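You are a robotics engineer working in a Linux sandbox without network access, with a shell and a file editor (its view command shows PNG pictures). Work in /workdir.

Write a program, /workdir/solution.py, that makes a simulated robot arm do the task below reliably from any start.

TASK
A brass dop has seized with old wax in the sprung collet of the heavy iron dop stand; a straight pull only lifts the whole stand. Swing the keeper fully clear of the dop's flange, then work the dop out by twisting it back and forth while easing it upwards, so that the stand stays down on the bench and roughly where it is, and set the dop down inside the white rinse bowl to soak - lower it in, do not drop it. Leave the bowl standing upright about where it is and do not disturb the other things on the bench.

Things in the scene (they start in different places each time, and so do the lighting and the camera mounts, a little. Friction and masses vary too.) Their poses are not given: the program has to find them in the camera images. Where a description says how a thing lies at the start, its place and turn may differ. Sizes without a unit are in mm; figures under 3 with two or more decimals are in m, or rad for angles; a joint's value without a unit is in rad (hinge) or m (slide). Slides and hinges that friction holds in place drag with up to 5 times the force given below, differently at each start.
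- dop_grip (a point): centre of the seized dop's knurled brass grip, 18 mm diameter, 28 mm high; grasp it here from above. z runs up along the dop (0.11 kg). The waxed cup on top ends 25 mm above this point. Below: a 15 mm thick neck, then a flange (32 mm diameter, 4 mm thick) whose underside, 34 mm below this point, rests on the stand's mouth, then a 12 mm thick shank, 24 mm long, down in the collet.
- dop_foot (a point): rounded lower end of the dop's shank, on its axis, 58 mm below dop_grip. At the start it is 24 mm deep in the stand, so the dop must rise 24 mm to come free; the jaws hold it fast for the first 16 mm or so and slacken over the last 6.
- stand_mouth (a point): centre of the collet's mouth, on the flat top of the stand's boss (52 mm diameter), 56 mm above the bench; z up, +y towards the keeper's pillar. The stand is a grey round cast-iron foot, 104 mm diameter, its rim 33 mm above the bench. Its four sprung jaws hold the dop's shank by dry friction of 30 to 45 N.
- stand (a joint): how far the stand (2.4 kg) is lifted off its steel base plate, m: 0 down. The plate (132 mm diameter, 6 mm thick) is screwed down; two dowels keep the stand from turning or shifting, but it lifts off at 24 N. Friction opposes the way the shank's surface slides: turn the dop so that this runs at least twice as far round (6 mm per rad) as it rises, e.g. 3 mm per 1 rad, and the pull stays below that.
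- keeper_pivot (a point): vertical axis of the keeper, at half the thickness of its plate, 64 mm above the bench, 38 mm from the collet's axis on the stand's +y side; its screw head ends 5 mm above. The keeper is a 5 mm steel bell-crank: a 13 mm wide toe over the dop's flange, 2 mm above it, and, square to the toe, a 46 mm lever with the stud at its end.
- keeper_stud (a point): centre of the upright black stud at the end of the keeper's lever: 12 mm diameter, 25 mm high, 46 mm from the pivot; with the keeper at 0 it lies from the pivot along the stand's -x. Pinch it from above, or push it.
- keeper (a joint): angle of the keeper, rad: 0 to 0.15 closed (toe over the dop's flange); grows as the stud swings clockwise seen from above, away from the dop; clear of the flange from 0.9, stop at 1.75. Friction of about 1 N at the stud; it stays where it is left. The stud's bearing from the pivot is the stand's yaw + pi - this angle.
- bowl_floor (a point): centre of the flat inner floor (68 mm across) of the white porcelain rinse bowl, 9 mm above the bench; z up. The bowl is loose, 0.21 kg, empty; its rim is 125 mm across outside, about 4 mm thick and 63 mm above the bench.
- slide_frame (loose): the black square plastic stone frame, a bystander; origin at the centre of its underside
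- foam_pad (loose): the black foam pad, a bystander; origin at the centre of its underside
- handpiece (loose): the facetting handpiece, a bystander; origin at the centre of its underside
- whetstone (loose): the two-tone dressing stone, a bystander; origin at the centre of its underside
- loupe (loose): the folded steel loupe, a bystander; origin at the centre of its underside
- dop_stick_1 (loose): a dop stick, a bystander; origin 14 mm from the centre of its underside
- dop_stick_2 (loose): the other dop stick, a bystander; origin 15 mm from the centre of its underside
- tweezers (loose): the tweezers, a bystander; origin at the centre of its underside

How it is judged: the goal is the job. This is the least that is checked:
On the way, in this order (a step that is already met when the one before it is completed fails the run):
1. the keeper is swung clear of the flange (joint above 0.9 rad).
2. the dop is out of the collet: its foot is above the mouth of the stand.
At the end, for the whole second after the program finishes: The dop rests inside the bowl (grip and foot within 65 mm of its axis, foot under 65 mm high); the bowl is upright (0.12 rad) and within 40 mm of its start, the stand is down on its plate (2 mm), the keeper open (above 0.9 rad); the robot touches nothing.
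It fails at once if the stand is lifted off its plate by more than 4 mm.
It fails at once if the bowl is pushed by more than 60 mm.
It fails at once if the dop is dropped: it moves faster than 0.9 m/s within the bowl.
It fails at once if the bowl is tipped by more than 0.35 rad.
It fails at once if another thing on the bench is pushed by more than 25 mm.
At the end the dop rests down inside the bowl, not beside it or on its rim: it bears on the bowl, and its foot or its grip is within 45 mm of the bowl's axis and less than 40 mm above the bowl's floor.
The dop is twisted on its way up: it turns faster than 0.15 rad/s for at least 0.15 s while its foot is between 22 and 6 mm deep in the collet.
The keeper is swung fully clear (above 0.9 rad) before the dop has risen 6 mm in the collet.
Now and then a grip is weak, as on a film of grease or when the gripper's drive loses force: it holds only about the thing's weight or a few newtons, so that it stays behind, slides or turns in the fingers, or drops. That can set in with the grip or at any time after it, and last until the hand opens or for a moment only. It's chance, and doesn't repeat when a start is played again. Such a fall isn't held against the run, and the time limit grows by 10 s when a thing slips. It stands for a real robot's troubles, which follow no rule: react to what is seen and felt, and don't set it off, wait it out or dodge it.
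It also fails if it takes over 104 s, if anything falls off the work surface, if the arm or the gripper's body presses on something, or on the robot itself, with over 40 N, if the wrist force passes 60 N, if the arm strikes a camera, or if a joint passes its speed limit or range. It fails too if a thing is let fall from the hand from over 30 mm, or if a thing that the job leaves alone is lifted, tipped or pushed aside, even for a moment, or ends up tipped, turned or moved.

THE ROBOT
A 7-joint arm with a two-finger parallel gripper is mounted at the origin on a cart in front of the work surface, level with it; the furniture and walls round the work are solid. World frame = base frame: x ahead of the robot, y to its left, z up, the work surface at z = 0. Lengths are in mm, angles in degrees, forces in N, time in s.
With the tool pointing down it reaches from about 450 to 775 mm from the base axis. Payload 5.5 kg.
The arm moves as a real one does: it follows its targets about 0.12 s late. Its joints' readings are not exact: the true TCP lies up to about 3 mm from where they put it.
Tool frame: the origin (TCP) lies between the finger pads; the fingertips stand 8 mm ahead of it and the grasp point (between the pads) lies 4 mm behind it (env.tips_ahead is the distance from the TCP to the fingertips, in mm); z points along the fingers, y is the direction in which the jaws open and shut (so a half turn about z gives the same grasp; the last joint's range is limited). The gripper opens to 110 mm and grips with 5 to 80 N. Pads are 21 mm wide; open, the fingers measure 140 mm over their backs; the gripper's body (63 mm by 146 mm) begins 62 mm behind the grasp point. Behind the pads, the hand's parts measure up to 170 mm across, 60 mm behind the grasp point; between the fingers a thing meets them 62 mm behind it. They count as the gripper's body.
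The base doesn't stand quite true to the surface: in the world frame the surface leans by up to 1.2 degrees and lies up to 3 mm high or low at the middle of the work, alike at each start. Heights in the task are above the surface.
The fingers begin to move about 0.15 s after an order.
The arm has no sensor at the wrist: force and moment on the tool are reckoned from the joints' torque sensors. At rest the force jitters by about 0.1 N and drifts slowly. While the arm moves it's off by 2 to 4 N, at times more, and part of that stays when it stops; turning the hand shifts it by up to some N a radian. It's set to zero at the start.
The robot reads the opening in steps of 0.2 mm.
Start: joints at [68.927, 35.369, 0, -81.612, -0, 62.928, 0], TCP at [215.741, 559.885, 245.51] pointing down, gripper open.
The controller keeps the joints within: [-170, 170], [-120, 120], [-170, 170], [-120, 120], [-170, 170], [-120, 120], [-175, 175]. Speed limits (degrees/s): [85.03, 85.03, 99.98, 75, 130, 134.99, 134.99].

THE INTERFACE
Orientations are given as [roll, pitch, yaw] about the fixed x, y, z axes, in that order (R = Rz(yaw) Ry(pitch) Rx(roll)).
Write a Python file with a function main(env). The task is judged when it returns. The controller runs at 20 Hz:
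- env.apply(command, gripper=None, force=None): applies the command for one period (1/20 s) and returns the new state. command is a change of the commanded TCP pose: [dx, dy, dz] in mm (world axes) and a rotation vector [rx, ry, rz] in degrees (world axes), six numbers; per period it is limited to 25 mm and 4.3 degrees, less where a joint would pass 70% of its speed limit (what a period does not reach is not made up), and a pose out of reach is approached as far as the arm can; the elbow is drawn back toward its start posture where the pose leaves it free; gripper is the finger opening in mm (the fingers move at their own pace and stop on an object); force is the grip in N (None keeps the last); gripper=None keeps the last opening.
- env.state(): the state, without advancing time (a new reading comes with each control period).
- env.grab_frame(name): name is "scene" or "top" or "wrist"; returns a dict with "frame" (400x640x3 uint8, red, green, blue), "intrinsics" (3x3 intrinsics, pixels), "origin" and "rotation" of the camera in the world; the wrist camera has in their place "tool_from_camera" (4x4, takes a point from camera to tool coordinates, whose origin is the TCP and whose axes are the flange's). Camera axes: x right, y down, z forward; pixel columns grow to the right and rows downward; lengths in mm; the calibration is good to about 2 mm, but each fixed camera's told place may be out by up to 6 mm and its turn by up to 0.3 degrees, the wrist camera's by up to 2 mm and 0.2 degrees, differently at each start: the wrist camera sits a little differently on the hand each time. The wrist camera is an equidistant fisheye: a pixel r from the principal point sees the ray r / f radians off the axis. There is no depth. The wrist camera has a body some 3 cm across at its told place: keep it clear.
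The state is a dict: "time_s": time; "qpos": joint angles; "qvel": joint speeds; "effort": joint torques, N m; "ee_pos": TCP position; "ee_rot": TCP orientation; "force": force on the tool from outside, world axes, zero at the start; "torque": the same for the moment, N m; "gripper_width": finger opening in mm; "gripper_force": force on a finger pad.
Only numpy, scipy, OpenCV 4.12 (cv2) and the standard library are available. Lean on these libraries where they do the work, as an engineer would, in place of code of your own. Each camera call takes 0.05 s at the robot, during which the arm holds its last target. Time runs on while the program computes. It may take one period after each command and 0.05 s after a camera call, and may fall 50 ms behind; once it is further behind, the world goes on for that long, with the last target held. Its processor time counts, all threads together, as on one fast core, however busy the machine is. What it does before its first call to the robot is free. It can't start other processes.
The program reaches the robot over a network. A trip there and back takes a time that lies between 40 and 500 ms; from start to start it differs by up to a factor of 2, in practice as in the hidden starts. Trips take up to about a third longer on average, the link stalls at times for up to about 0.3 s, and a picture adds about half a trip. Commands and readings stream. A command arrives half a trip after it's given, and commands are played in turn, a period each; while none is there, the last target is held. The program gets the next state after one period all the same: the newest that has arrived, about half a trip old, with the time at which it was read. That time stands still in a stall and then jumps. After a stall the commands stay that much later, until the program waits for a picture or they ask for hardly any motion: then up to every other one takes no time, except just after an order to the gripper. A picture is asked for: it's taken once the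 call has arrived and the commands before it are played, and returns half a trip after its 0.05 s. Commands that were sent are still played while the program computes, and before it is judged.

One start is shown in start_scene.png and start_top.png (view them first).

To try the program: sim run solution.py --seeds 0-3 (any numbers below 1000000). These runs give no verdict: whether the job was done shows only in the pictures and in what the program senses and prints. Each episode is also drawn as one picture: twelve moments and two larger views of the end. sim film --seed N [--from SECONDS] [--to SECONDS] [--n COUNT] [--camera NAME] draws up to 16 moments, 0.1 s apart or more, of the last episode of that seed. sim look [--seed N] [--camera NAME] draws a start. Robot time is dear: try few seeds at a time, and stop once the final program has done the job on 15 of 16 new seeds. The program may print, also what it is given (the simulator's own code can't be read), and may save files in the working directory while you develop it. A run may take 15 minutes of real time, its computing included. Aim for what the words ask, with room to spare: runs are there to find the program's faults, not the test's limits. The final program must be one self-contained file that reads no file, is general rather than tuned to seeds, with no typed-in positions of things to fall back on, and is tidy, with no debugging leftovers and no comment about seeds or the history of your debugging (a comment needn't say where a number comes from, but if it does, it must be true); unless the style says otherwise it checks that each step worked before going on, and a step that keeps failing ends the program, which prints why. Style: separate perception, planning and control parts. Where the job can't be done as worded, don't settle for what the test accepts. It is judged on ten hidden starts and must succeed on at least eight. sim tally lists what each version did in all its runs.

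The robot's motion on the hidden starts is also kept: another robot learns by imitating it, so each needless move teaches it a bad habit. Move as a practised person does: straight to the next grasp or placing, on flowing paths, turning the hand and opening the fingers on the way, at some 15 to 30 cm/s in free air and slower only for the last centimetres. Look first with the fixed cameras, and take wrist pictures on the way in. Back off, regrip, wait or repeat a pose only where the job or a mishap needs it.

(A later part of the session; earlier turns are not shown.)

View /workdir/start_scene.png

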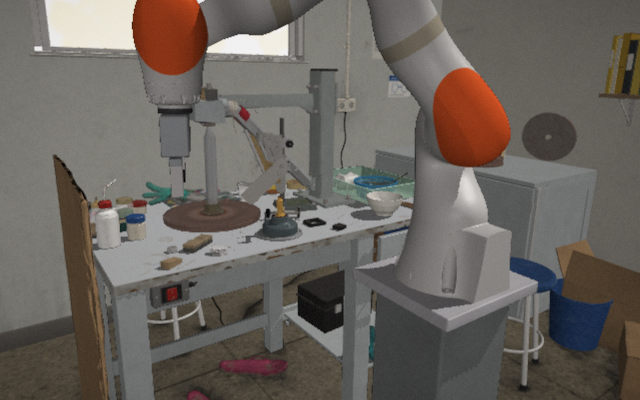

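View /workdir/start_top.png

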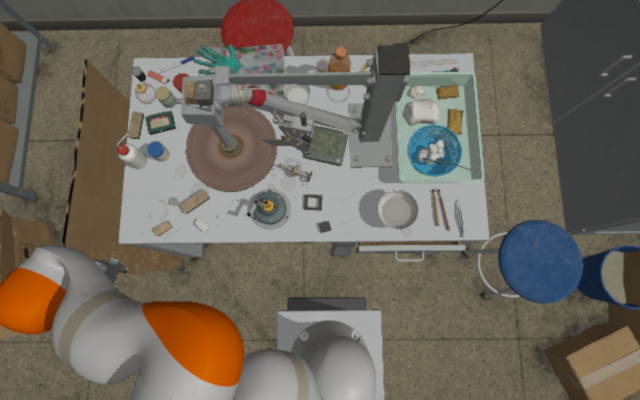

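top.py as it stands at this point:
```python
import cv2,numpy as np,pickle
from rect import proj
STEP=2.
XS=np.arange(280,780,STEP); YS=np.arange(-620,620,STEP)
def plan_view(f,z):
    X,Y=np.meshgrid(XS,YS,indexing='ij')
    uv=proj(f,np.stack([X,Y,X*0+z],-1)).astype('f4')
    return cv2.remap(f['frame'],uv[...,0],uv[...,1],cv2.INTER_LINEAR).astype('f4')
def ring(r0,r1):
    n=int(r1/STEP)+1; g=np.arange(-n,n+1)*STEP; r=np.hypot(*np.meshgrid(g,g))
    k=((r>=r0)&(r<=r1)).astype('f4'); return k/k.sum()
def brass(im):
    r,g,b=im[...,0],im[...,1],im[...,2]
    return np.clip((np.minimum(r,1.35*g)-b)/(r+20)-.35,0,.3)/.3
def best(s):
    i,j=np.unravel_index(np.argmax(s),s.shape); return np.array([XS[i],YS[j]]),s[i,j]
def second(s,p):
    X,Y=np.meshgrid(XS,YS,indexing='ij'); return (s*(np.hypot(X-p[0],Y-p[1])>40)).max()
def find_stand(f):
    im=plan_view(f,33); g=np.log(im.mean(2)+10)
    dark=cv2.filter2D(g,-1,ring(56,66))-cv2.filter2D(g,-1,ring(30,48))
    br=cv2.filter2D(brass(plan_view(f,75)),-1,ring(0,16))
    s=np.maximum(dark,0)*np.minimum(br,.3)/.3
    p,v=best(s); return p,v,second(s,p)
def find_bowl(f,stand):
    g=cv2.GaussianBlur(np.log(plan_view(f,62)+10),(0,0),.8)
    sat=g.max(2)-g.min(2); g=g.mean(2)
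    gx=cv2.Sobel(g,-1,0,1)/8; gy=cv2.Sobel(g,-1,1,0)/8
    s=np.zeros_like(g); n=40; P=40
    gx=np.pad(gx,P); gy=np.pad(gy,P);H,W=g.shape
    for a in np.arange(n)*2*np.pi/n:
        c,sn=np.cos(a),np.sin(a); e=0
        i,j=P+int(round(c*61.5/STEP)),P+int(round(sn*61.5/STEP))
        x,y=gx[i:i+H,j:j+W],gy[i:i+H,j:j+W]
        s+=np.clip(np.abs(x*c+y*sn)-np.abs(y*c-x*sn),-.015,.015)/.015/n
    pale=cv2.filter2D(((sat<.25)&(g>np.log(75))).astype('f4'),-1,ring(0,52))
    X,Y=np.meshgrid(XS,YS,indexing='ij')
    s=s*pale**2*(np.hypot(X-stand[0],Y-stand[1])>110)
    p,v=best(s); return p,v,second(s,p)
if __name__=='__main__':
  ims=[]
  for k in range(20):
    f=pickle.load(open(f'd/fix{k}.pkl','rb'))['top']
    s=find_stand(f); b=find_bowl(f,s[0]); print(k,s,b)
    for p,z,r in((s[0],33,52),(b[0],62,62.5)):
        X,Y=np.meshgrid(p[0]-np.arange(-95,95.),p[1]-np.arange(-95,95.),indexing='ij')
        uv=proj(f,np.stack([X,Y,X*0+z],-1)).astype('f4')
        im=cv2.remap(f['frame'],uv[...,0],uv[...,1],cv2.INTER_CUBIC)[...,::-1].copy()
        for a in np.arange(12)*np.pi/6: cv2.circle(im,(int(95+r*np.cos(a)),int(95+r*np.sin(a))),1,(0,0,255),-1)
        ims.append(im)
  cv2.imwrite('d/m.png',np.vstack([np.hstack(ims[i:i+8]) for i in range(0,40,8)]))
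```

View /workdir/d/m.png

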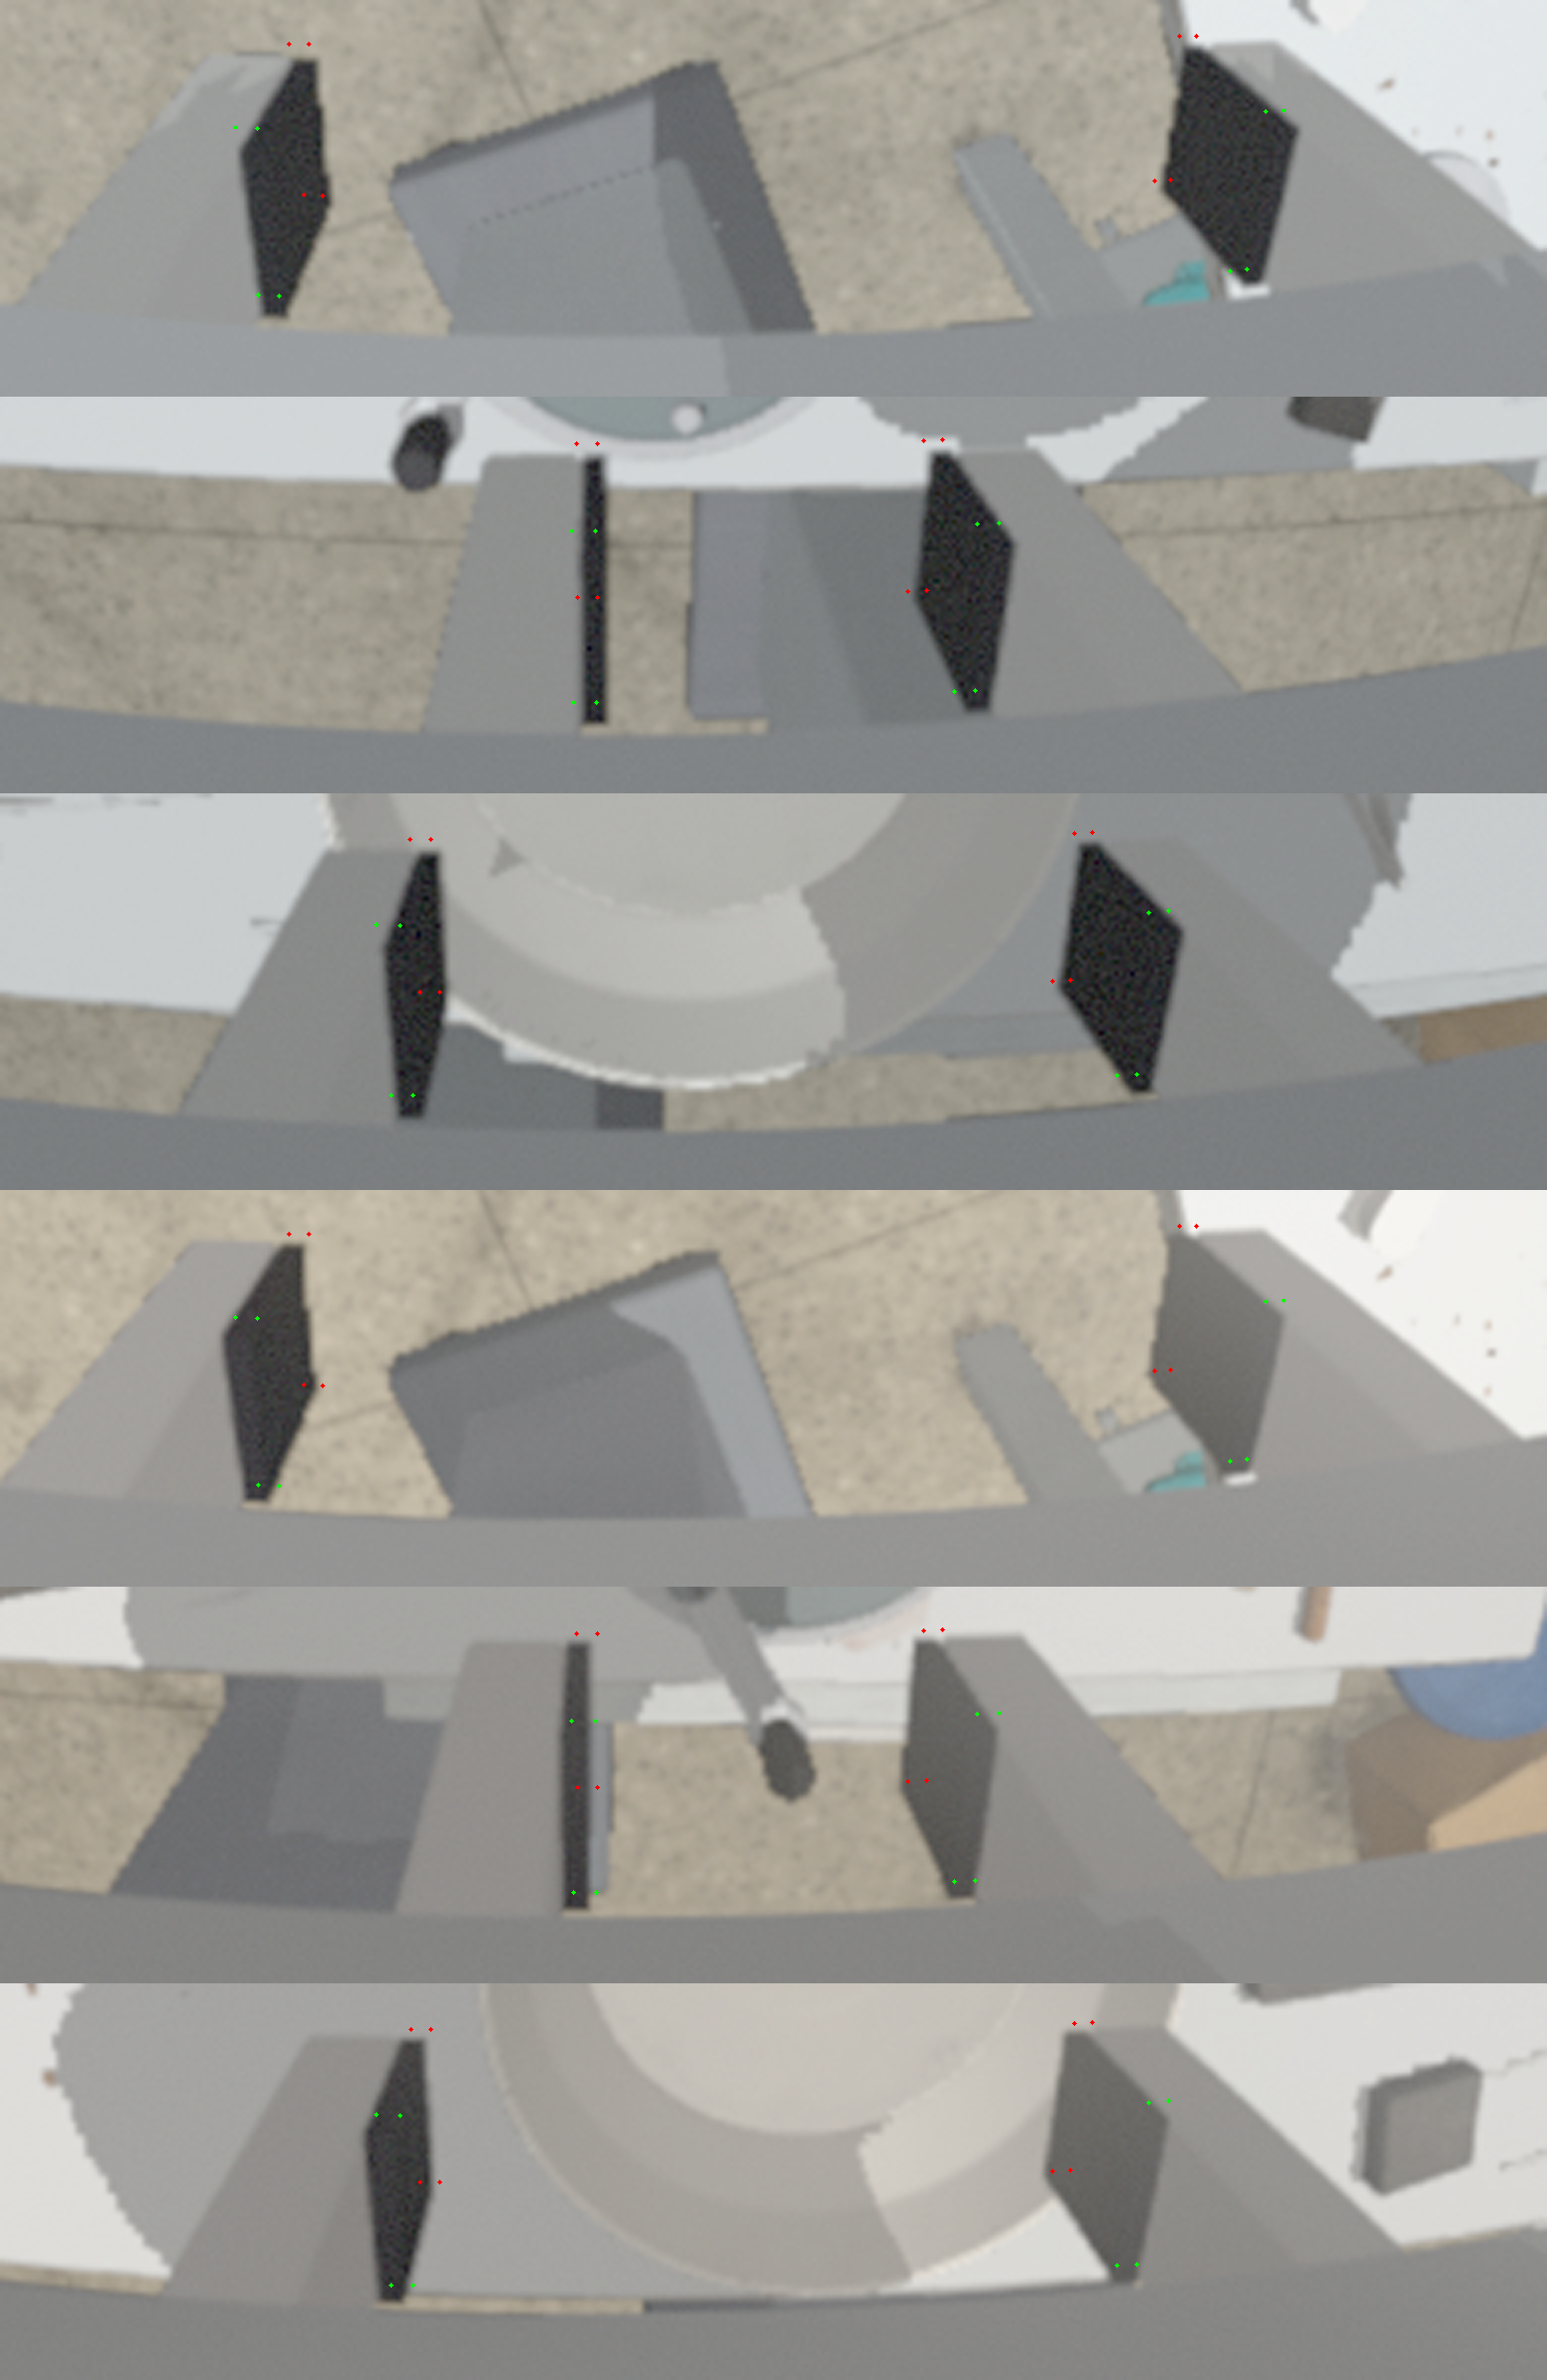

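```bash
cd /workdir; cat > p1.py <<'E'
"""Free a seized dop from its stand and lay it in the rinse bowl.

Lengths are in mm, forces in N and angles in rad unless a name says otherwise.
The file has three parts - perception, planning, control - and the job that ties them together.
"""
from collections import deque, namedtuple

import cv2
import numpy as np
from scipy.ndimage import map_coordinates
from scipy.optimize import least_squares
from scipy.spatial.transform import Rotation, Slerp

UP = np.array([0.0, 0.0, 1.0])

# Stand frame: origin on the bench under the collet, +y towards the keeper's pivot.
MOUTH_Z = 56.0
GRIP_Z = 90.0
PIVOT = np.array([0.0, 38.0, 64.0])
STUD = np.array([-46.0, 0.0, 15.0])     # from the pivot, with the keeper at 0
STUD_RADIUS = 6.0
COLLET_DEPTH = 24.0

# Dop frame: origin at the centre of the grip, +z towards the waxed cup.
GRIP_DIAMETER = 18.0
DOP_FOOT, DOP_TOP = -58.0, 25.0
SHANK_RADIUS = 6.0

# Bowl frame: origin on the bench under its centre.
BOWL_FLOOR_Z, BOWL_RIM_Z, BOWL_RADIUS = 9.0, 63.0, 62.5

GRASP_BEHIND_TCP = 4.0


class StepFailed(Exception):
    """A step of the job did not work and cannot be put right."""


class Pose(namedtuple("Pose", "p R")):
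    """A rigid pose: position and rotation matrix."""

    def at(self, local):
        return np.asarray(local) @ self.R.T + self.p

    def local(self, world):
        return (np.asarray(world) - self.p) @ self.R

    def __matmul__(self, other):
        return Pose(self.at(other.p), self.R @ other.R)

    def inverse(self):
        return Pose(-self.p @ self.R, self.R.T)

    def shifted(self, offset):
        return Pose(self.p + offset, self.R)


def turn(vector):
    return cv2.Rodrigues(np.asarray(vector, float))[0]


def from_rpy(degrees):
    return Rotation.from_euler("xyz", degrees, degrees=True).as_matrix()


def heading(angle):
    return np.array([np.cos(angle), np.sin(angle), 0.0])


def bearing(vector):
    return np.arctan2(vector[1], vector[0])


def wrap(angle):
    return (angle + np.pi) % (2 * np.pi) - np.pi


def unit(vector):
    return vector / np.linalg.norm(vector)


class Stand(namedtuple("Stand", "x y z tilt_x tilt_y yaw")):
    """Where the stand is, and with it the keeper and the seated dop."""

    @property
    def pose(self):
        return Pose(np.array(self[:3]), turn([self.tilt_x, self.tilt_y, 0]) @ turn(UP * self.yaw))

    def keeper(self, angle):
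        return self.pose @ Pose(PIVOT, turn(-UP * angle))

    def dop(self, rise=0.0):
        return self.pose @ Pose(UP * (GRIP_Z + rise), np.eye(3))


# --------------------------------------------------------------------------- perception

def cylinder(radius, z0, z1, centre=(0.0, 0.0), sides=32):
    a = np.arange(sides) * 2 * np.pi / sides
    ring = radius * np.c_[np.cos(a), np.sin(a)] + centre
    return np.vstack([np.c_[ring, np.full(sides, z)] for z in (z0, z1)])


def box(xs, ys, zs):
    return np.array([[x, y, z] for x in xs for y in ys for z in zs], float)


# Shapes are lists of convex pieces, each given by its vertices.
FOOT_SHAPE = [cylinder(52, 6, 28, sides=64)]
STUD_SHAPE = [cylinder(STUD_RADIUS, 2.5, 27.5, STUD[:2], 16)]
SCREW_SHAPE = [cylinder(6.5, 4.5, 5, sides=16)]
KEEPER_SHAPE = [box((-6.5, 6.5), (-27, 0), (-2.5, 2.5)), box((-46, 0), (-6, 6), (-2.5, 2.5)),
                cylinder(9, -2.5, 2.5, sides=16)]
WAX_SHAPE = [cylinder(6, 23, 23.5, sides=16)]
SEATED_DOP_SHAPE = [cylinder(16, -34, -30), cylinder(7.5, -30, -14), cylinder(9, -14, 14), cylinder(7.5, 14, 23)]
DOP_SHAPE = SEATED_DOP_SHAPE + [cylinder(SHANK_RADIUS, -55, -34)]
RIM_SHAPE = [cylinder(BOWL_RADIUS, BOWL_RIM_Z - 2, BOWL_RIM_Z - 1, sides=64)]


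def pad_shape(opening):
    return [box((-10.25, 10.25), (s * opening / 2, s * (opening / 2 + 3)), (-17, 8)) for s in (-1, 1)]


def hand_shape(opening):
    """What of the hand hides the scene from the wrist camera."""
    y = opening / 2
    fingers = [np.vstack([box((-11, 11), (s * y, s * (y + 14)), (8,)),
                          box((-12, 12), (s * y, s * (y + 24)), (-45,))]) for s in (-1, 1)]
    body = [box((-23, 30), (y0, y0 + 20), (-67, -66)) for y0 in range(-80, 80, 20)]
    return fingers + body


class View:
    """A picture, the pose of the camera that took it, and the colour channels worked with."""

    def __init__(self, shot, tool=None, opening=None, mount_error=(0, 0, 0)):
        self.K = shot["intrinsics"]
        self.tool, self.opening = tool, opening
        if tool is None:
            self.camera = Pose(np.asarray(shot["origin"], float), from_rpy(shot["rotation"]))
        else:
            mount = shot["tool_from_camera"]
            self.camera = tool @ Pose(mount[:3, 3] + mount_error, mount[:3, :3])
        rgb = cv2.GaussianBlur(shot["frame"].astype(np.float32), (0, 0), 0.7)
        red, green, blue = cv2.split(rgb)
        self.grey = (red + green + blue) / 3 + 10
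        self.red = red + 10
        self.colourfulness = (cv2.max(cv2.max(red, green), blue) - cv2.min(cv2.min(red, green), blue)) / self.grey
        self.yellow = np.minimum(red, 1.5 * green) - blue
        self.brass = np.clip((self.yellow / (red + 15) - 0.25) / 0.15, 0, 1)

    def project(self, points):
        c = self.camera.local(points)
        if self.tool is None:
            scale = 1 / c[..., 2]
        else:
            off_axis = np.hypot(c[..., 0], c[..., 1]) + 1e-9
            scale = np.arctan2(off_axis, c[..., 2]) / off_axis
        return c[..., :2] * (scale * self.K[0, 0])[..., None] + self.K[:2, 2]

    def sample(self, channel, points):
        return read_pixels(channel, self.project(points))

    def paint(self, mask, pose, shape):
        for piece in shape:
            hull = cv2.convexHull(np.round(self.project(pose.at(piece)) * 8).astype(np.int32))
            cv2.fillConvexPoly(mask, hull, 1, shift=3)
        return mask

    def blank(self):
        return np.zeros(self.grey.shape, np.uint8)

    def hand_mask(self):
        return self.paint(self.blank(), self.tool, hand_shape(self.opening))


def read_pixels(channel, uv, outside=None):
    mode = dict(mode="nearest") if outside is None else dict(cval=outside)
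    return map_coordinates(channel, [uv[..., 1], uv[..., 0]], order=1, output=np.float32, **mode)


# A shape to match in a picture. pose maps the fit's parameters to the shape's pose;
# look is "dark", "brass" or "any": how the shape stands out from what is behind it.
Part = namedtuple("Part", "shape pose look")


def outline(view, pose, shape, hidden):
    """Visible points of a shape's silhouette (shape frame) and their outward normals (picture)."""
    points, normals = [], []
    for piece in shape:
        uv = view.project(pose.at(piece))
        a = cv2.convexHull(uv.astype(np.float32), returnPoints=False)[:, 0]
        b = np.roll(a, -1)
        along = uv[b] - uv[a]
        length = np.linalg.norm(along, axis=1) + 1e-9
        counts = np.ceil(length / 4).astype(int)
        edge = np.repeat(np.arange(len(a)), counts)
        share = (np.arange(len(edge)) - (np.cumsum(counts) - counts)[edge] + 0.5) / counts[edge]
        points.append(piece[a[edge]] + share[:, None] * (piece[b] - piece[a])[edge])
        normals.append((along[:, ::-1] * [1, -1] / length[:, None])[edge])
    points, normals = np.vstack(points), np.vstack(normals)
    view.paint(hidden, pose, shape)
    seen = read_pixels(hidden, view.project(pose.at(points)) + 2.5 * normals, outside=1) < 0.3
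    return points[seen], normals[seen]


def find_edges(view, look, uv, normals, reach):
    """Offset along each normal to the strongest fitting edge, and whether there is one."""
    steps = np.arange(-reach - 1, reach + 1.25, 0.5)
    line = uv[:, None] + steps[:, None] * normals[:, None]
    grey = read_pixels(view.grey, line)
    profile = -read_pixels(view.yellow, line) if look == "brass" else grey
    slope = profile[:, 2:] - profile[:, :-2]
    if look == "any":
        slope = np.abs(slope)
    rows = np.arange(len(uv))
    peak = 1 + np.argmax(slope[:, 1:-1] * (1 - 0.4 * (steps[2:-2] / reach) ** 2), axis=1)
    left, top, right = (slope[rows, peak + k] for k in (-1, 0, 1))
    shift = np.clip(0.5 * (right - left) / np.maximum(2 * top - left - right, 1e-6), -1, 1)
    found = (top > (0.015 if look == "any" else 0.04) * grey.mean(axis=1)) & (np.abs(shift) < 1)
    return steps[peak + 1] + 0.5 * shift, found


def fit_outlines(scenes, guess, spread, reaches, behind_hand=True):
    """Adjust parameters until the outlines of the parts lie on edges in the pictures.

    scenes is a list of (view, parts), the parts ordered from near to far; spread is the
    uncertainty of each guessed parameter; reaches are the search widths of the rounds, in pixels.
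    Returns the parameters and, for each part, the share of its outline that found its edge.
    """
    guess, spread = np.asarray(guess, float), np.asarray(spread, float)
    x = guess.copy()
    masks = [view.hand_mask() if behind_hand else view.blank() for view, _ in scenes]
    for reach in reaches:
        trials = np.vstack([x, x + np.diag(0.01 * spread)])
        slopes, offsets, support = [], [], []
        for (view, parts), mask in zip(scenes, masks):
            hidden = mask.copy()
            for part in parts:
                poses = [part.pose(trial) for trial in trials]
                points, normals = outline(view, poses[0], part.shape, hidden)
                uv = view.project(np.array([pose.at(points) for pose in poses]))
                offset, found = find_edges(view, part.look, uv[0], normals, reach)
                slopes.append(((uv[1:] - uv[0]) * normals).sum(axis=2).T[found] / 0.01)
                offsets.append(offset[found])
                support.append(np.sum(found & (np.abs(offset) < 1.2)) / max(len(found), 8))
        slopes, offsets = np.vstack(slopes), np.concatenate(offsets)
        system = np.vstack([slopes / 2, np.eye(len(x))])
        wanted = np.r_[offsets / 2, (guess - x) / spread]
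        step = np.zeros(len(x))
        for _ in range(6):
            weight = np.r_[1 / np.hypot(1, (slopes @ step - offsets) / (0.2 * reach)), np.ones(len(x))]
            step = np.linalg.lstsq(system * weight[:, None], wanted * weight, rcond=None)[0]
        x = x + step * spread
    return x, support


def measure_mount_error(view):
    """How far the wrist camera sits from its told place (tool axes), from the black pads."""
    pads = Part(pad_shape(view.opening), lambda x: view.tool.shifted(-view.tool.R @ x), "dark")
    error, (support,) = fit_outlines([(view, [pads])], [0, 0, 0], [1.5] * 3, (6, 3, 2), behind_hand=False)
    return error if support > 0.5 else np.zeros(3)


class PlanGrid:
    """A level grid over the bench onto which pictures are resampled."""

    def __init__(self, x_range, y_range, pitch):
        self.pitch = pitch
        self.x, self.y = np.meshgrid(np.arange(*x_range, pitch), np.arange(*y_range, pitch), indexing="ij")

    @classmethod
    def around(cls, centre, half, pitch):
        return cls((centre[0] - half, centre[0] + half), (centre[1] - half, centre[1] + half), pitch)

    def resample(self, view, channel, z):
        uv = view.project(np.dstack([self.x, self.y, np.full_like(self.x, z)])).astype(np.float32)
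        return cv2.remap(channel, uv, None, cv2.INTER_LINEAR, borderMode=cv2.BORDER_REPLICATE)

    def ring_mean(self, plan, inner, outer):
        ticks = np.arange(-(outer // self.pitch), outer // self.pitch + 1) * self.pitch
        radius = np.hypot(*np.meshgrid(ticks, ticks))
        kernel = ((radius >= inner) & (radius <= outer)).astype(np.float32)
        return cv2.filter2D(plan, -1, kernel / kernel.sum())

    def circle_score(self, plan, radius):
        """How much of a circle about each cell is an edge that runs along it, -1 to 1."""
        n = int(radius / self.pitch) + 2
        gx, gy = (np.pad(cv2.Sobel(plan, -1, *order) / (8 * self.pitch), n) for order in ((0, 1), (1, 0)))
        angles = np.linspace(0, 2 * np.pi, 40, endpoint=False)
        score = np.zeros_like(plan)
        for c, s in zip(np.cos(angles).tolist(), np.sin(angles).tolist()):
            i, j = n + round(c * radius / self.pitch), n + round(s * radius / self.pitch)
            x, y = (g[i:i + plan.shape[0], j:j + plan.shape[1]] for g in (gx, gy))
            score += np.clip((np.abs(x * c + y * s) - np.abs(y * c - x * s)) / 0.008, -1, 1)
        return cv2.GaussianBlur(score / len(angles), (0, 0), 1.0)

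    def distance(self, point):
        return np.hypot(self.x - point[0], self.y - point[1])

    def peak(self, score):
        best = np.argmax(score)
        return np.array([self.x.flat[best], self.y.flat[best], 0.0]), score.flat[best]


def locate_stand(view, grid):
    """The stand is a dark disc on a light plate with brass above its centre."""
    plan = np.log(grid.resample(view, view.grey, 25.0))
    dark = grid.ring_mean(plan, 55, 64) - grid.ring_mean(plan, 38, 49)
    brass = grid.ring_mean(grid.resample(view, view.brass, MOUTH_Z + 10), 0, 16)
    place, score = grid.peak(dark * np.minimum(brass / 0.4, 1))
    if score < 0.1:
        raise StepFailed("the dop stand is not to be seen")
    return place


def locate_bowl(view, grid, stand):
    """The bowl is a pale, colourless disc with a rim of the known size."""
    plan = np.log(grid.resample(view, view.grey, BOWL_RIM_Z))
    pale = (grid.resample(view, view.colourfulness, BOWL_RIM_Z) < 0.25) & (plan > np.log(70))
    score = grid.circle_score(plan, BOWL_RADIUS - 1) * grid.ring_mean(pale.astype(np.float32), 0, 52) ** 2
    place, score = grid.peak(score * (grid.distance(stand) > 110))
    if score < 0.4:
        raise StepFailed("the rinse bowl is not to be seen")
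    return place


def keeper_score(view, keeper):
    """How well the picture shows light steel arms and a black stud with the keeper at this pose."""
    arms = np.array([[0, -d, 2.5] for d in (8, 12, 16, 20)] + [[-d, 0, 2.5] for d in (8, 14, 20, 26)])
    flank = np.repeat([[10.0, 0, 0], [0, 10.0, 0]], 4, axis=0)
    stud = STUD + np.array([[0, 0, 10], [3, 0, 10], [-3, 0, 10], [0, 3, 10], [0, -3, 10]])
    light = np.log(view.sample(view.red, keeper.at(np.vstack([arms, arms + flank, arms - flank, stud]))))
    steel, left, right, black = np.split(light, [8, 16, 24])
    contrast = np.clip(np.r_[steel - left, steel - right], -0.3, 0.3).mean()
    return contrast + 0.3 * np.clip(np.median(steel) - black, -1, 1).mean()


def find_stand_yaw(view, place):
    """The stand at this place, turned so that the closed keeper matches the picture."""
    turned = [Stand(*place, 0, 0, yaw) for yaw in np.radians(np.arange(-180, 180, 4))]
    return max(turned, key=lambda stand: keeper_score(view, stand.keeper(0.07)))


def find_keeper_angle(view, stand):
    return max(np.arange(0, 1.76, 0.05), key=lambda angle: keeper_score(view, stand.keeper(angle)))


def fit_stand(views, angles, stand, rise=0.0):
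    """Refine the stand's pose, and the keeper's angle in each view, on wrist pictures."""
    def dop(x):
        return Stand(*x[:6]).dop(rise)

    def parts(k):
        def keeper(x):
            return Stand(*x[:6]).keeper(x[6 + k])
        return [Part(WAX_SHAPE, dop, "dark"), Part(STUD_SHAPE, keeper, "dark"), Part(SCREW_SHAPE, keeper, "dark"),
                Part(KEEPER_SHAPE, keeper, "any"), Part(SEATED_DOP_SHAPE, dop, "brass"),
                Part(FOOT_SHAPE, lambda x: Stand(*x[:6]).pose, "dark")]

    scenes = [(view, parts(k)) for k, view in enumerate(views)]
    x, support = fit_outlines(scenes, [*stand, *angles], [5, 5, 5, 0.012, 0.012, 0.1] + [0.1] * len(views), (7, 4, 2, 2))
    return Stand(*x[:6]), list(x[6:]), support
E
cat > t1.py <<'E'
from p1 import *
import pickle,time
np.set_printoptions(precision=2,suppress=True,linewidth=200)
G=PlanGrid((280,780),(-620,620),2.5)
for k in range(20):
    t=time.time(); v=View(pickle.load(open(f'd/fix{k}.pkl','rb'))['top']); s=locate_stand(v,G); b=locate_bowl(v,G,s); st=find_stand_yaw(v,s); print(k,s,b,np.degrees(st.yaw).round(),round(time.time()-t,3))
def mk(f,e=(0,0,0)):
    st=f['st2']; return View(f,Pose(st['ee_pos'],from_rpy(st['ee_rot'])),st['gripper_width'],e)
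def draw(v,f,parts,S=4,roi=(235,455,90,320)):
    im=cv2.resize((255*(f['frame'][roi[2]:roi[3],roi[0]:roi[1],::-1]/255)**.7).astype('u1'),None,fx=S,fy=S,interpolation=cv2.INTER_CUBIC)
    h=v.hand_mask()
    for sh,po in parts:
        P,n=outline(v,po,sh,h)
        for u in (v.project(po.at(P))-[roi[0],roi[2]]+.5)*S-.5: cv2.circle(im,tuple(int(a) for a in u.round()),1,(0,0,255),-1)
    return im
ims=[]
for k in (0,1):
    d=pickle.load(open(f'd/w{k}.pkl','rb')); P=d['pics']
    E=np.array([measure_mount_error(mk(f)) for f in P]); print(E)
    vs=[mk(f,E[1]) for f in P[1:6]]; A=[]
    for v in vs:
        t=time.time(); s=locate_stand(v,PlanGrid.around(d['s'],100,2.)); st=find_stand_yaw(v,s); st2,a,sup=fit_stand([v],[.07],st)
        print(s,np.degrees(st.yaw).round(),np.array(st2[:3]),np.degrees(st2[3:]),np.array(a),np.array(sup),st2.dop().p,round(time.time()-t,3))
    st2,a,sup=fit_stand(vs,[.07]*5,st); print('all',np.array(st2[:3]),np.degrees(st2[3:]),np.array(a),st2.dop().p)
    for i in (1,2):
        kp=st2.keeper(a[i]); ims.append(draw(vs[i],P[i+1],[(WAX_SHAPE,st2.dop()),(STUD_SHAPE,kp),(SCREW_SHAPE,kp),(KEEPER_SHAPE,kp),(SEATED_DOP_SHAPE,st2.dop()),(FOOT_SHAPE,st2.pose)]))
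cv2.imwrite('d/m.png',np.vstack([np.hstack(ims[i:i+2]) for i in (0,2)]))
E
python3 t1.py
```

View /workdir/d/m.png

```text
0 [440.  247.5   0. ] [ 442.5 -145.     0. ] -20.0 0.071
1 [ 432.5 -210.     0. ] [462.5 185.    0. ] 36.0 0.054
2 [445. 175.   0.] [482.5 -92.5   0. ] -32.0 0.054
3 [ 477.5 -147.5    0. ] [515.  107.5   0. ] 4.0 0.055
4 [477.5 152.5   0. ] [ 455. -120.    0.] -40.0 0.058
5 [ 432.5 -222.5    0. ] [447.5 160.    0. ] -16.0 0.053
6 [472.5 142.5   0. ] [ 432.5 -175.     0. ] -12.0 0.054
7 [ 442.5 -145.     0. ] [445. 355.   0.] -20.0 0.052
8 [440.  292.5   0. ] [ 442.5 -175.     0. ] 20.0 0.054
9 [ 462.5 -155.     0. ] [440.  172.5   0. ] 20.0 0.054
10 [ 440. -200.    0.] [432.5 250.    0. ] 28.0 0.054
11 [425. 210.   0.] [ 490.  -127.5    0. ] -40.0 0.051
12 [ 440. -245.    0.] [432.5 192.5   0. ] -28.0 0.053
13 [ 437.5 -132.5    0. ] [477.5 195.    0. ] -20.0 0.054
14 [477.5  65.    0. ] [ 442.5 -230.     0. ] 36.0 0.054
15 [495. 165.   0.] [ 437.5 -210.     0. ] -40.0 0.052
16 [440. 255.   0.] [ 475.  -137.5    0. ] -36.0 0.054
17 [447.5  95.    0. ] [ 430.  -127.5    0. ] -16.0 0.062
18 [ 497.5 -142.5    0. ] [442.5 202.5   0. ] -36.0 0.053
19 [437.5 270.    0. ] [ 447.5 -125.     0. ] 40.0 0.063
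[[-1.5   1.14  0.5 ]
 [-1.39  1.15  0.05]
 [-1.37  1.14  0.07]
 [-1.41  1.12  0.12]
 [-1.26  1.12  0.24]
 [-1.1   0.98  0.44]
 [ 0.    0.    0.  ]
 [-1.58  1.18  0.14]]
[446. 252.   0.] -12.0 [441.66 253.3   -2.51] [  0.1    0.12 -15.28] [0.07] [0.94 0.41 1.   0.81 0.87 0.87] [441.85 253.14  87.49] 0.03
[446. 252.   0.] -12.0 [440.68 254.51  -5.7 ] [  0.15   0.15 -14.67] [0.07] [1.   0.31 0.89 0.78 0.86 0.84] [440.92 254.27  84.3 ] 0.029
[442. 254.   0.] -12.0 [439.83 253.97  -2.61] [ -0.05   0.25 -14.  ] [0.06] [1.   0.7  1.   0.66 0.96 0.95] [440.22 254.05  87.38] 0.029
[444. 252.   0.] -8.0 [441.03 254.13  -2.65] [  0.13  -0.01 -14.68] [0.1] [1.   0.33 0.5  0.48 0.86 0.98] [441.   253.93  87.35] 0.03
[446. 252.   0.] -12.0 [440.35 254.52  -1.89] [  0.05   0.15 -13.74] [0.07] [1.   0.5  1.   0.68 0.85 0.88] [440.59 254.45  88.11] 0.028
all [440.76 254.19  -3.21] [  0.03  -0.06 -13.81] [0.08 0.09 0.07 0.12 0.08] [440.67 254.14  86.79]
[[-1.16 -0.79  0.42]
 [-1.16 -0.79 -0.02]
 [-1.17 -0.79 -0.03]
 [-1.2  -0.82  0.09]
 [-1.2  -0.81 -0.04]
 [-0.93 -0.87 -0.  ]
 [-0.67 -1.    0.16]
 [-1.22 -0.76  0.24]]
[ 448. -224.    0.] 36.0 [ 445.59 -225.93   -0.59] [-0.22  0.18 35.37] [0.11] [1.   0.46 1.   0.51 0.89 0.92] [ 445.86 -225.59   89.41] 0.029
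[ 448. -220.    0.] 36.0 [ 444.93 -222.97   -3.9 ] [-0.12 -0.01 35.05] [0.1] [0.92 0.47 0.94 0.49 0.87 0.94] [ 444.91 -222.77   86.1 ] 0.029
[ 448. -224.    0.] 148.0 [ 445.29 -223.41   -0.3 ] [ -0.3    0.12 149.76] [0.06] [0.94 0.   0.   0.2  0.7  0.98] [ 445.48 -222.93   89.7 ] 0.029
[ 442. -218.    0.] 32.0 [ 444.6  -223.1    -0.76] [-0.22  0.07 34.45] [0.1] [0.97 0.62 0.94 0.48 0.9  0.94] [ 444.72 -222.74   89.24] 0.031
[ 448. -222.    0.] 48.0 [ 445.66 -222.88    0.2 ] [-0.22  0.13 45.55] [0.01] [1.   0.38 0.13 0.38 0.94 0.89] [ 445.87 -222.53   90.2 ] 0.028
all [ 445.09 -223.24   -0.4 ] [-0.31  0.17 44.05] [ 0.07 -0.04  0.07 -0.05  0.01] [ 445.36 -222.75   89.6 ]
```

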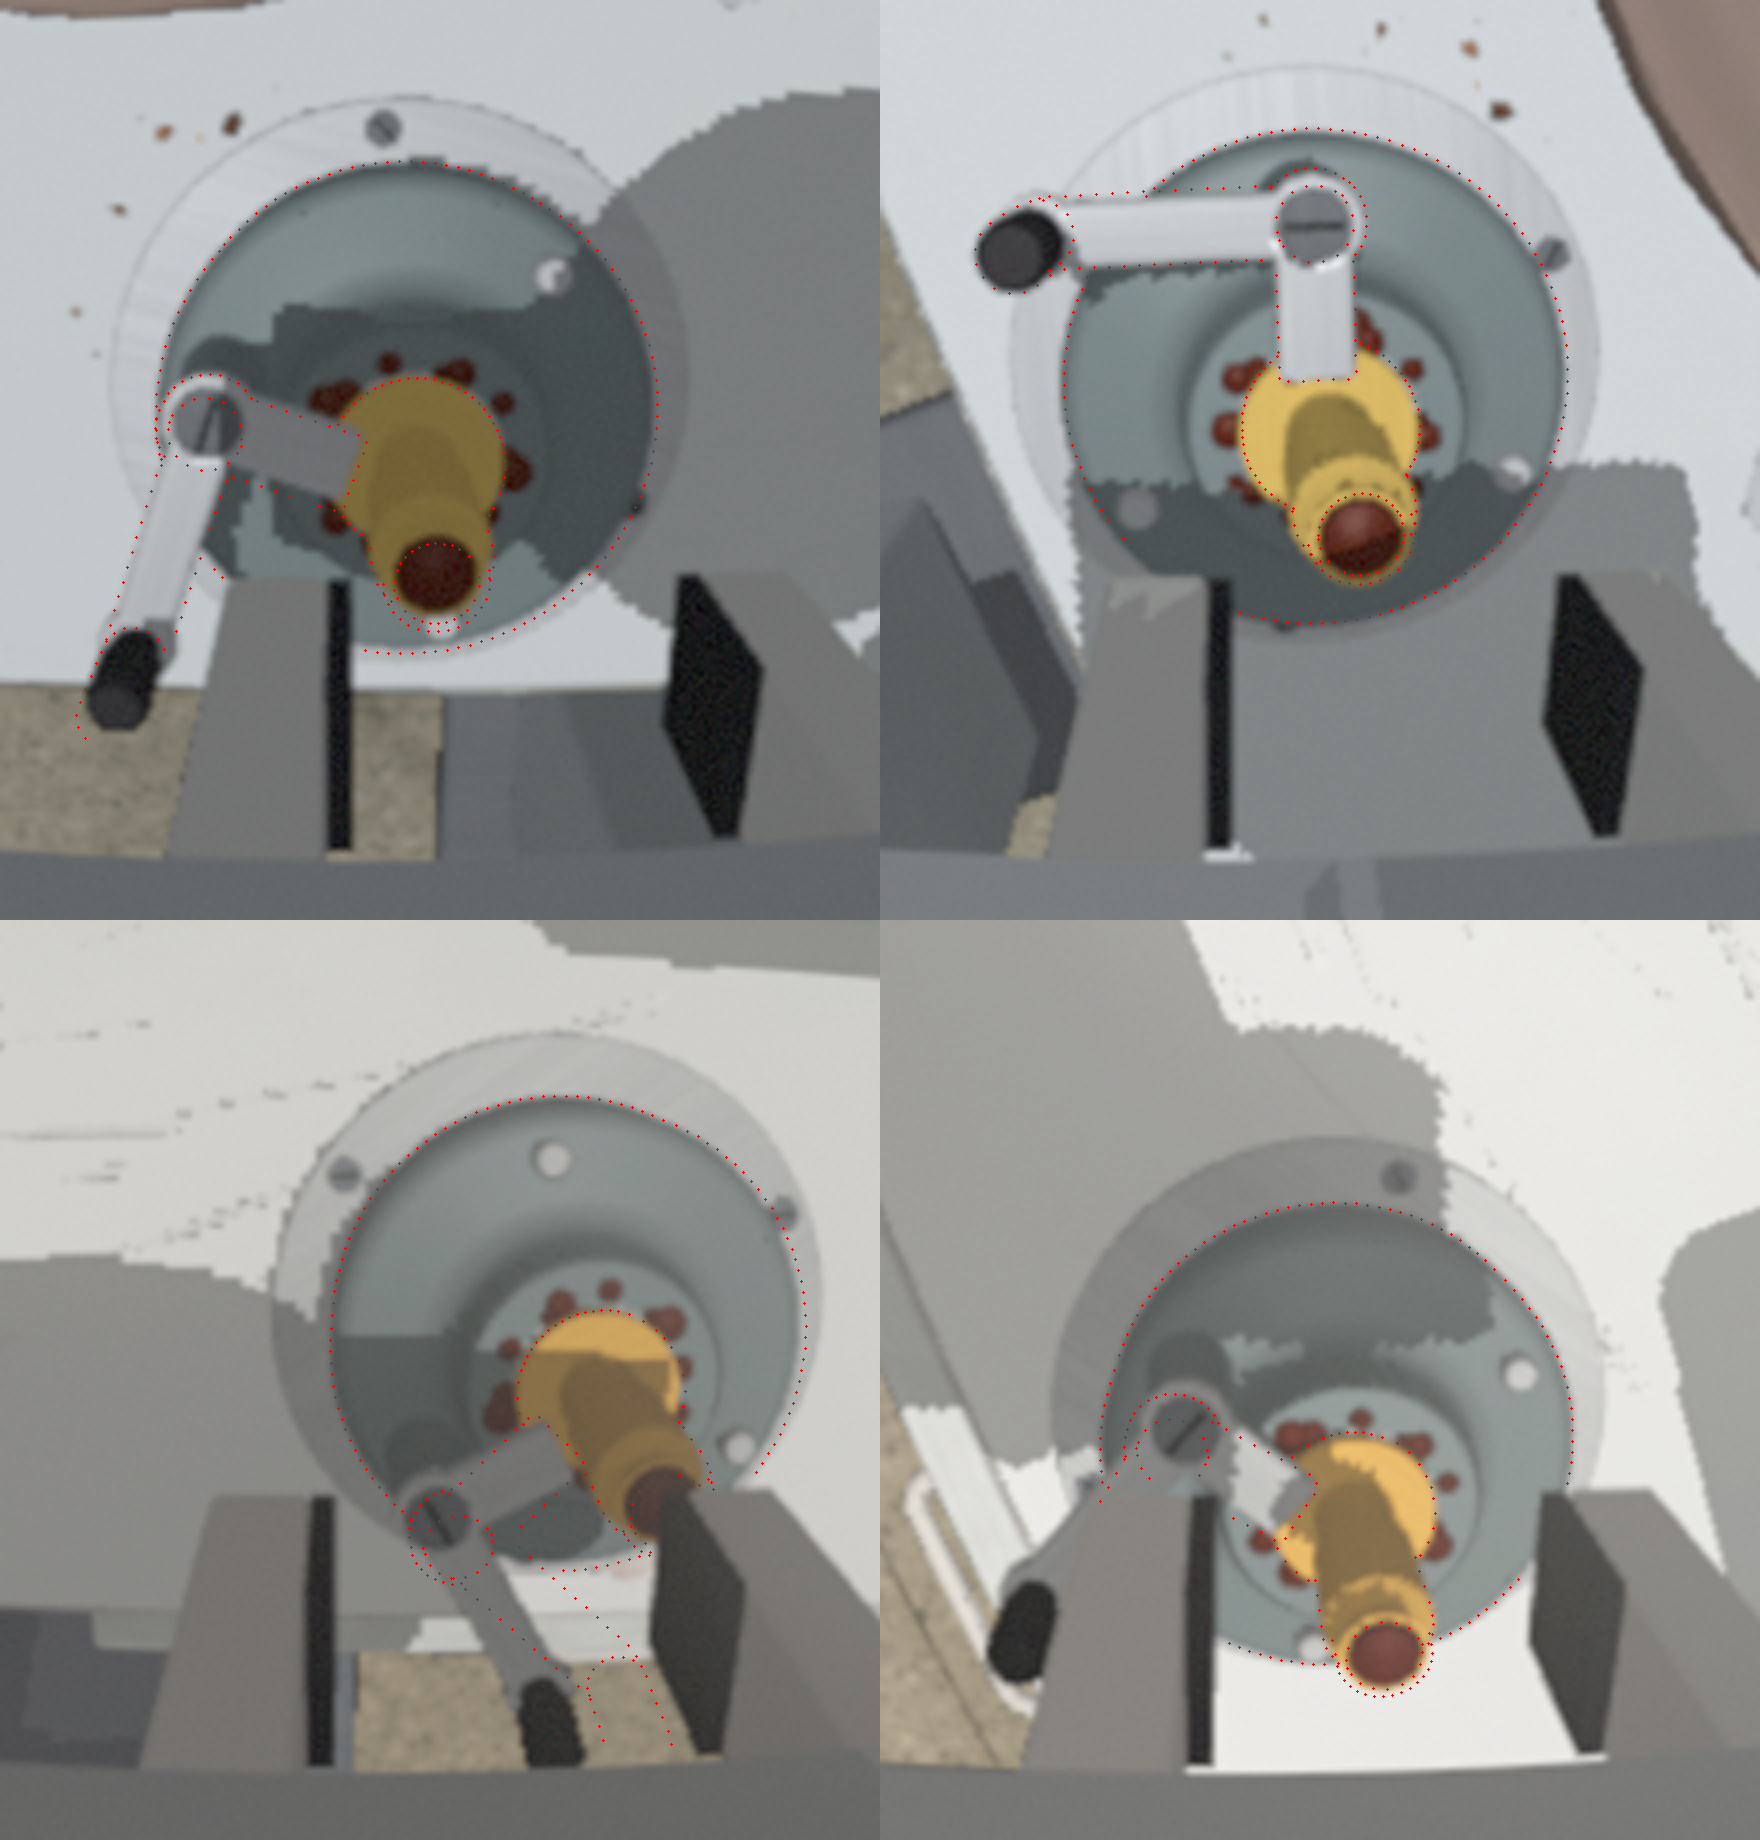

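```bash
cd /workdir; for s in $(seq 0 29); do p=$(sim look --seed $s --camera wrist | awk '{print $2}'); cp $p d/lookw_$s.png; done
cat > t2.py <<'E'
import p1
from p1 import *
import pickle
from scipy.optimize import minimize
np.set_printoptions(precision=2,suppress=True,linewidth=200)
f0=pickle.load(open('d/w0.pkl','rb'))['pics'][0]
I=Pose(np.zeros(3),np.eye(3))
V=[View({**f0,'frame':cv2.imread(f'd/lookw_{s}.png')[...,::-1]},I,110.6) for s in range(30)]
print(cv2.imread('d/lookw_0.png').shape)
E=np.array([measure_mount_error(v) for v in V]); print(E.T,E.mean(0),E.std(0),np.linalg.norm(E,axis=1))
def resid(v,po,sh,look,h):
    P,n=outline(v,po,sh,h); o,ok=find_edges(v,look,v.project(po.at(P)),n,2); return np.minimum(np.abs(o),1.)**2*ok+~ok
def mk(f,e=(0,0,0)):
    st=f['st2']; return View(f,Pose(st['ee_pos'],from_rpy(st['ee_rot'])),st['gripper_width'],e)
W=[mk(f) for k in(0,1) for f in pickle.load(open(f'd/w{k}.pkl','rb'))['pics'][1:3]]
def cost(g):
    p1.pad_shape=lambda o:[box((-g[0],g[0]),(s*(o/2+g[3]),s*(o/2+g[2])),(g[1],7.7)) for s in(-1,1)]
    c=[];Es=[]
    for v in W:
        e=measure_mount_error(v); Es.append(e); c.append(resid(v,v.tool.shifted(-v.tool.R@e),p1.pad_shape(v.opening),'dark',v.blank()).mean())
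    cost.E=np.array(Es);return np.mean(c)
g0=np.array([10.25,-17,3,0.]); print(cost(g0))
r=minimize(cost,g0,method='Nelder-Mead',options=dict(initial_simplex=np.vstack([g0,g0+np.eye(4)*.4]),maxfev=300)); print(r.x,cost(r.x),cost.E)
E=np.array([measure_mount_error(v) for v in V]); print(E.T,E.mean(0),E.std(0),np.linalg.norm(E,axis=1))
E
python3 t2.py
```

```text
(400, 640, 3)
[[-1.5  -1.16 -1.94 -0.35  0.11  0.87 -0.53 -0.45 -1.01 -0.38 -1.53 -1.94  0.12 -0.56 -1.24 -0.14 -1.38  0.53 -1.68 -1.05 -0.39  0.16 -1.11 -0.98  1.04 -1.3  -2.09 -0.36  0.39 -1.42]
 [ 1.15 -0.79  0.75  0.54  0.55  0.96  1.1  -0.03 -0.23  1.34 -0.75  1.08  0.29  1.47  0.98 -1.26  0.15  0.08  0.7  -0.58  0.57  0.53  0.77  0.61 -1.   -0.69  0.05  1.67 -0.38  0.69]
 [ 0.51  0.42 -0.14  0.68 -1.28 -0.71  1.32  0.51  0.35  0.72 -0.9  -0.41  0.9   0.92  0.43  1.28  1.06  1.05  0.93  0.15  0.68  0.55 -0.57  1.27 -0.6   0.15  0.42 -0.52 -0.67  0.85]] [-0.71  0.34  0.31] [0.83 0.76 0.71] [1.96 1.47 2.08 0.94 1.4  1.48 1.8  0.68 1.1  1.57 1.93 2.26 0.95 1.82 1.64 1.8  1.74 1.18 2.04 1.21 0.97 0.78 1.46 1.71 1.56 1.48 2.13 1.79 0.87 1.8 ]
0.2748995590064329
[ 10.48 -18.28   2.69  -0.06] 0.06080910556692623 [[-1.38  1.1  -0.01]
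 [-1.37  1.1   0.04]
 [-0.88 -0.93  0.01]
 [-0.87 -0.93  0.01]]
[[-1.34 -1.02 -1.73 -0.25  0.17  0.95 -0.39 -0.33 -0.8  -0.29 -1.37 -1.76  0.2  -0.36 -1.14 -0.04 -1.33  0.71 -1.54 -0.83 -0.27  0.27 -0.99 -0.86  1.13 -1.16 -1.88 -0.23  0.49 -1.3 ]
 [ 1.04 -0.9   0.68  0.47  0.47  0.88  1.01 -0.12 -0.28  1.19 -0.84  0.99  0.27  1.39  0.87 -1.36  0.05  0.08  0.68 -0.64  0.5   0.46  0.68  0.58 -1.07 -0.77 -0.01  1.59 -0.45  0.61]
 [-0.14 -0.26 -0.74  0.17 -1.85 -1.24  0.74 -0.09 -0.11  0.02 -1.52 -1.05  0.57  0.33 -0.25  0.67  0.52  0.69  0.7  -0.49  0.15  0.06 -1.11  1.01 -1.13 -0.47 -0.12 -1.11 -1.21  0.31]] [-0.58  0.27 -0.23] [0.81 0.76 0.75] [1.7  1.38 2.   0.56 1.92 1.79 1.3  0.36 0.86 1.23 2.21 2.28 0.67 1.48 1.46 1.52 1.43 1.   1.83 1.16 0.59 0.54 1.63 1.44 1.92 1.47 1.88 1.95 1.38 1.47]
```

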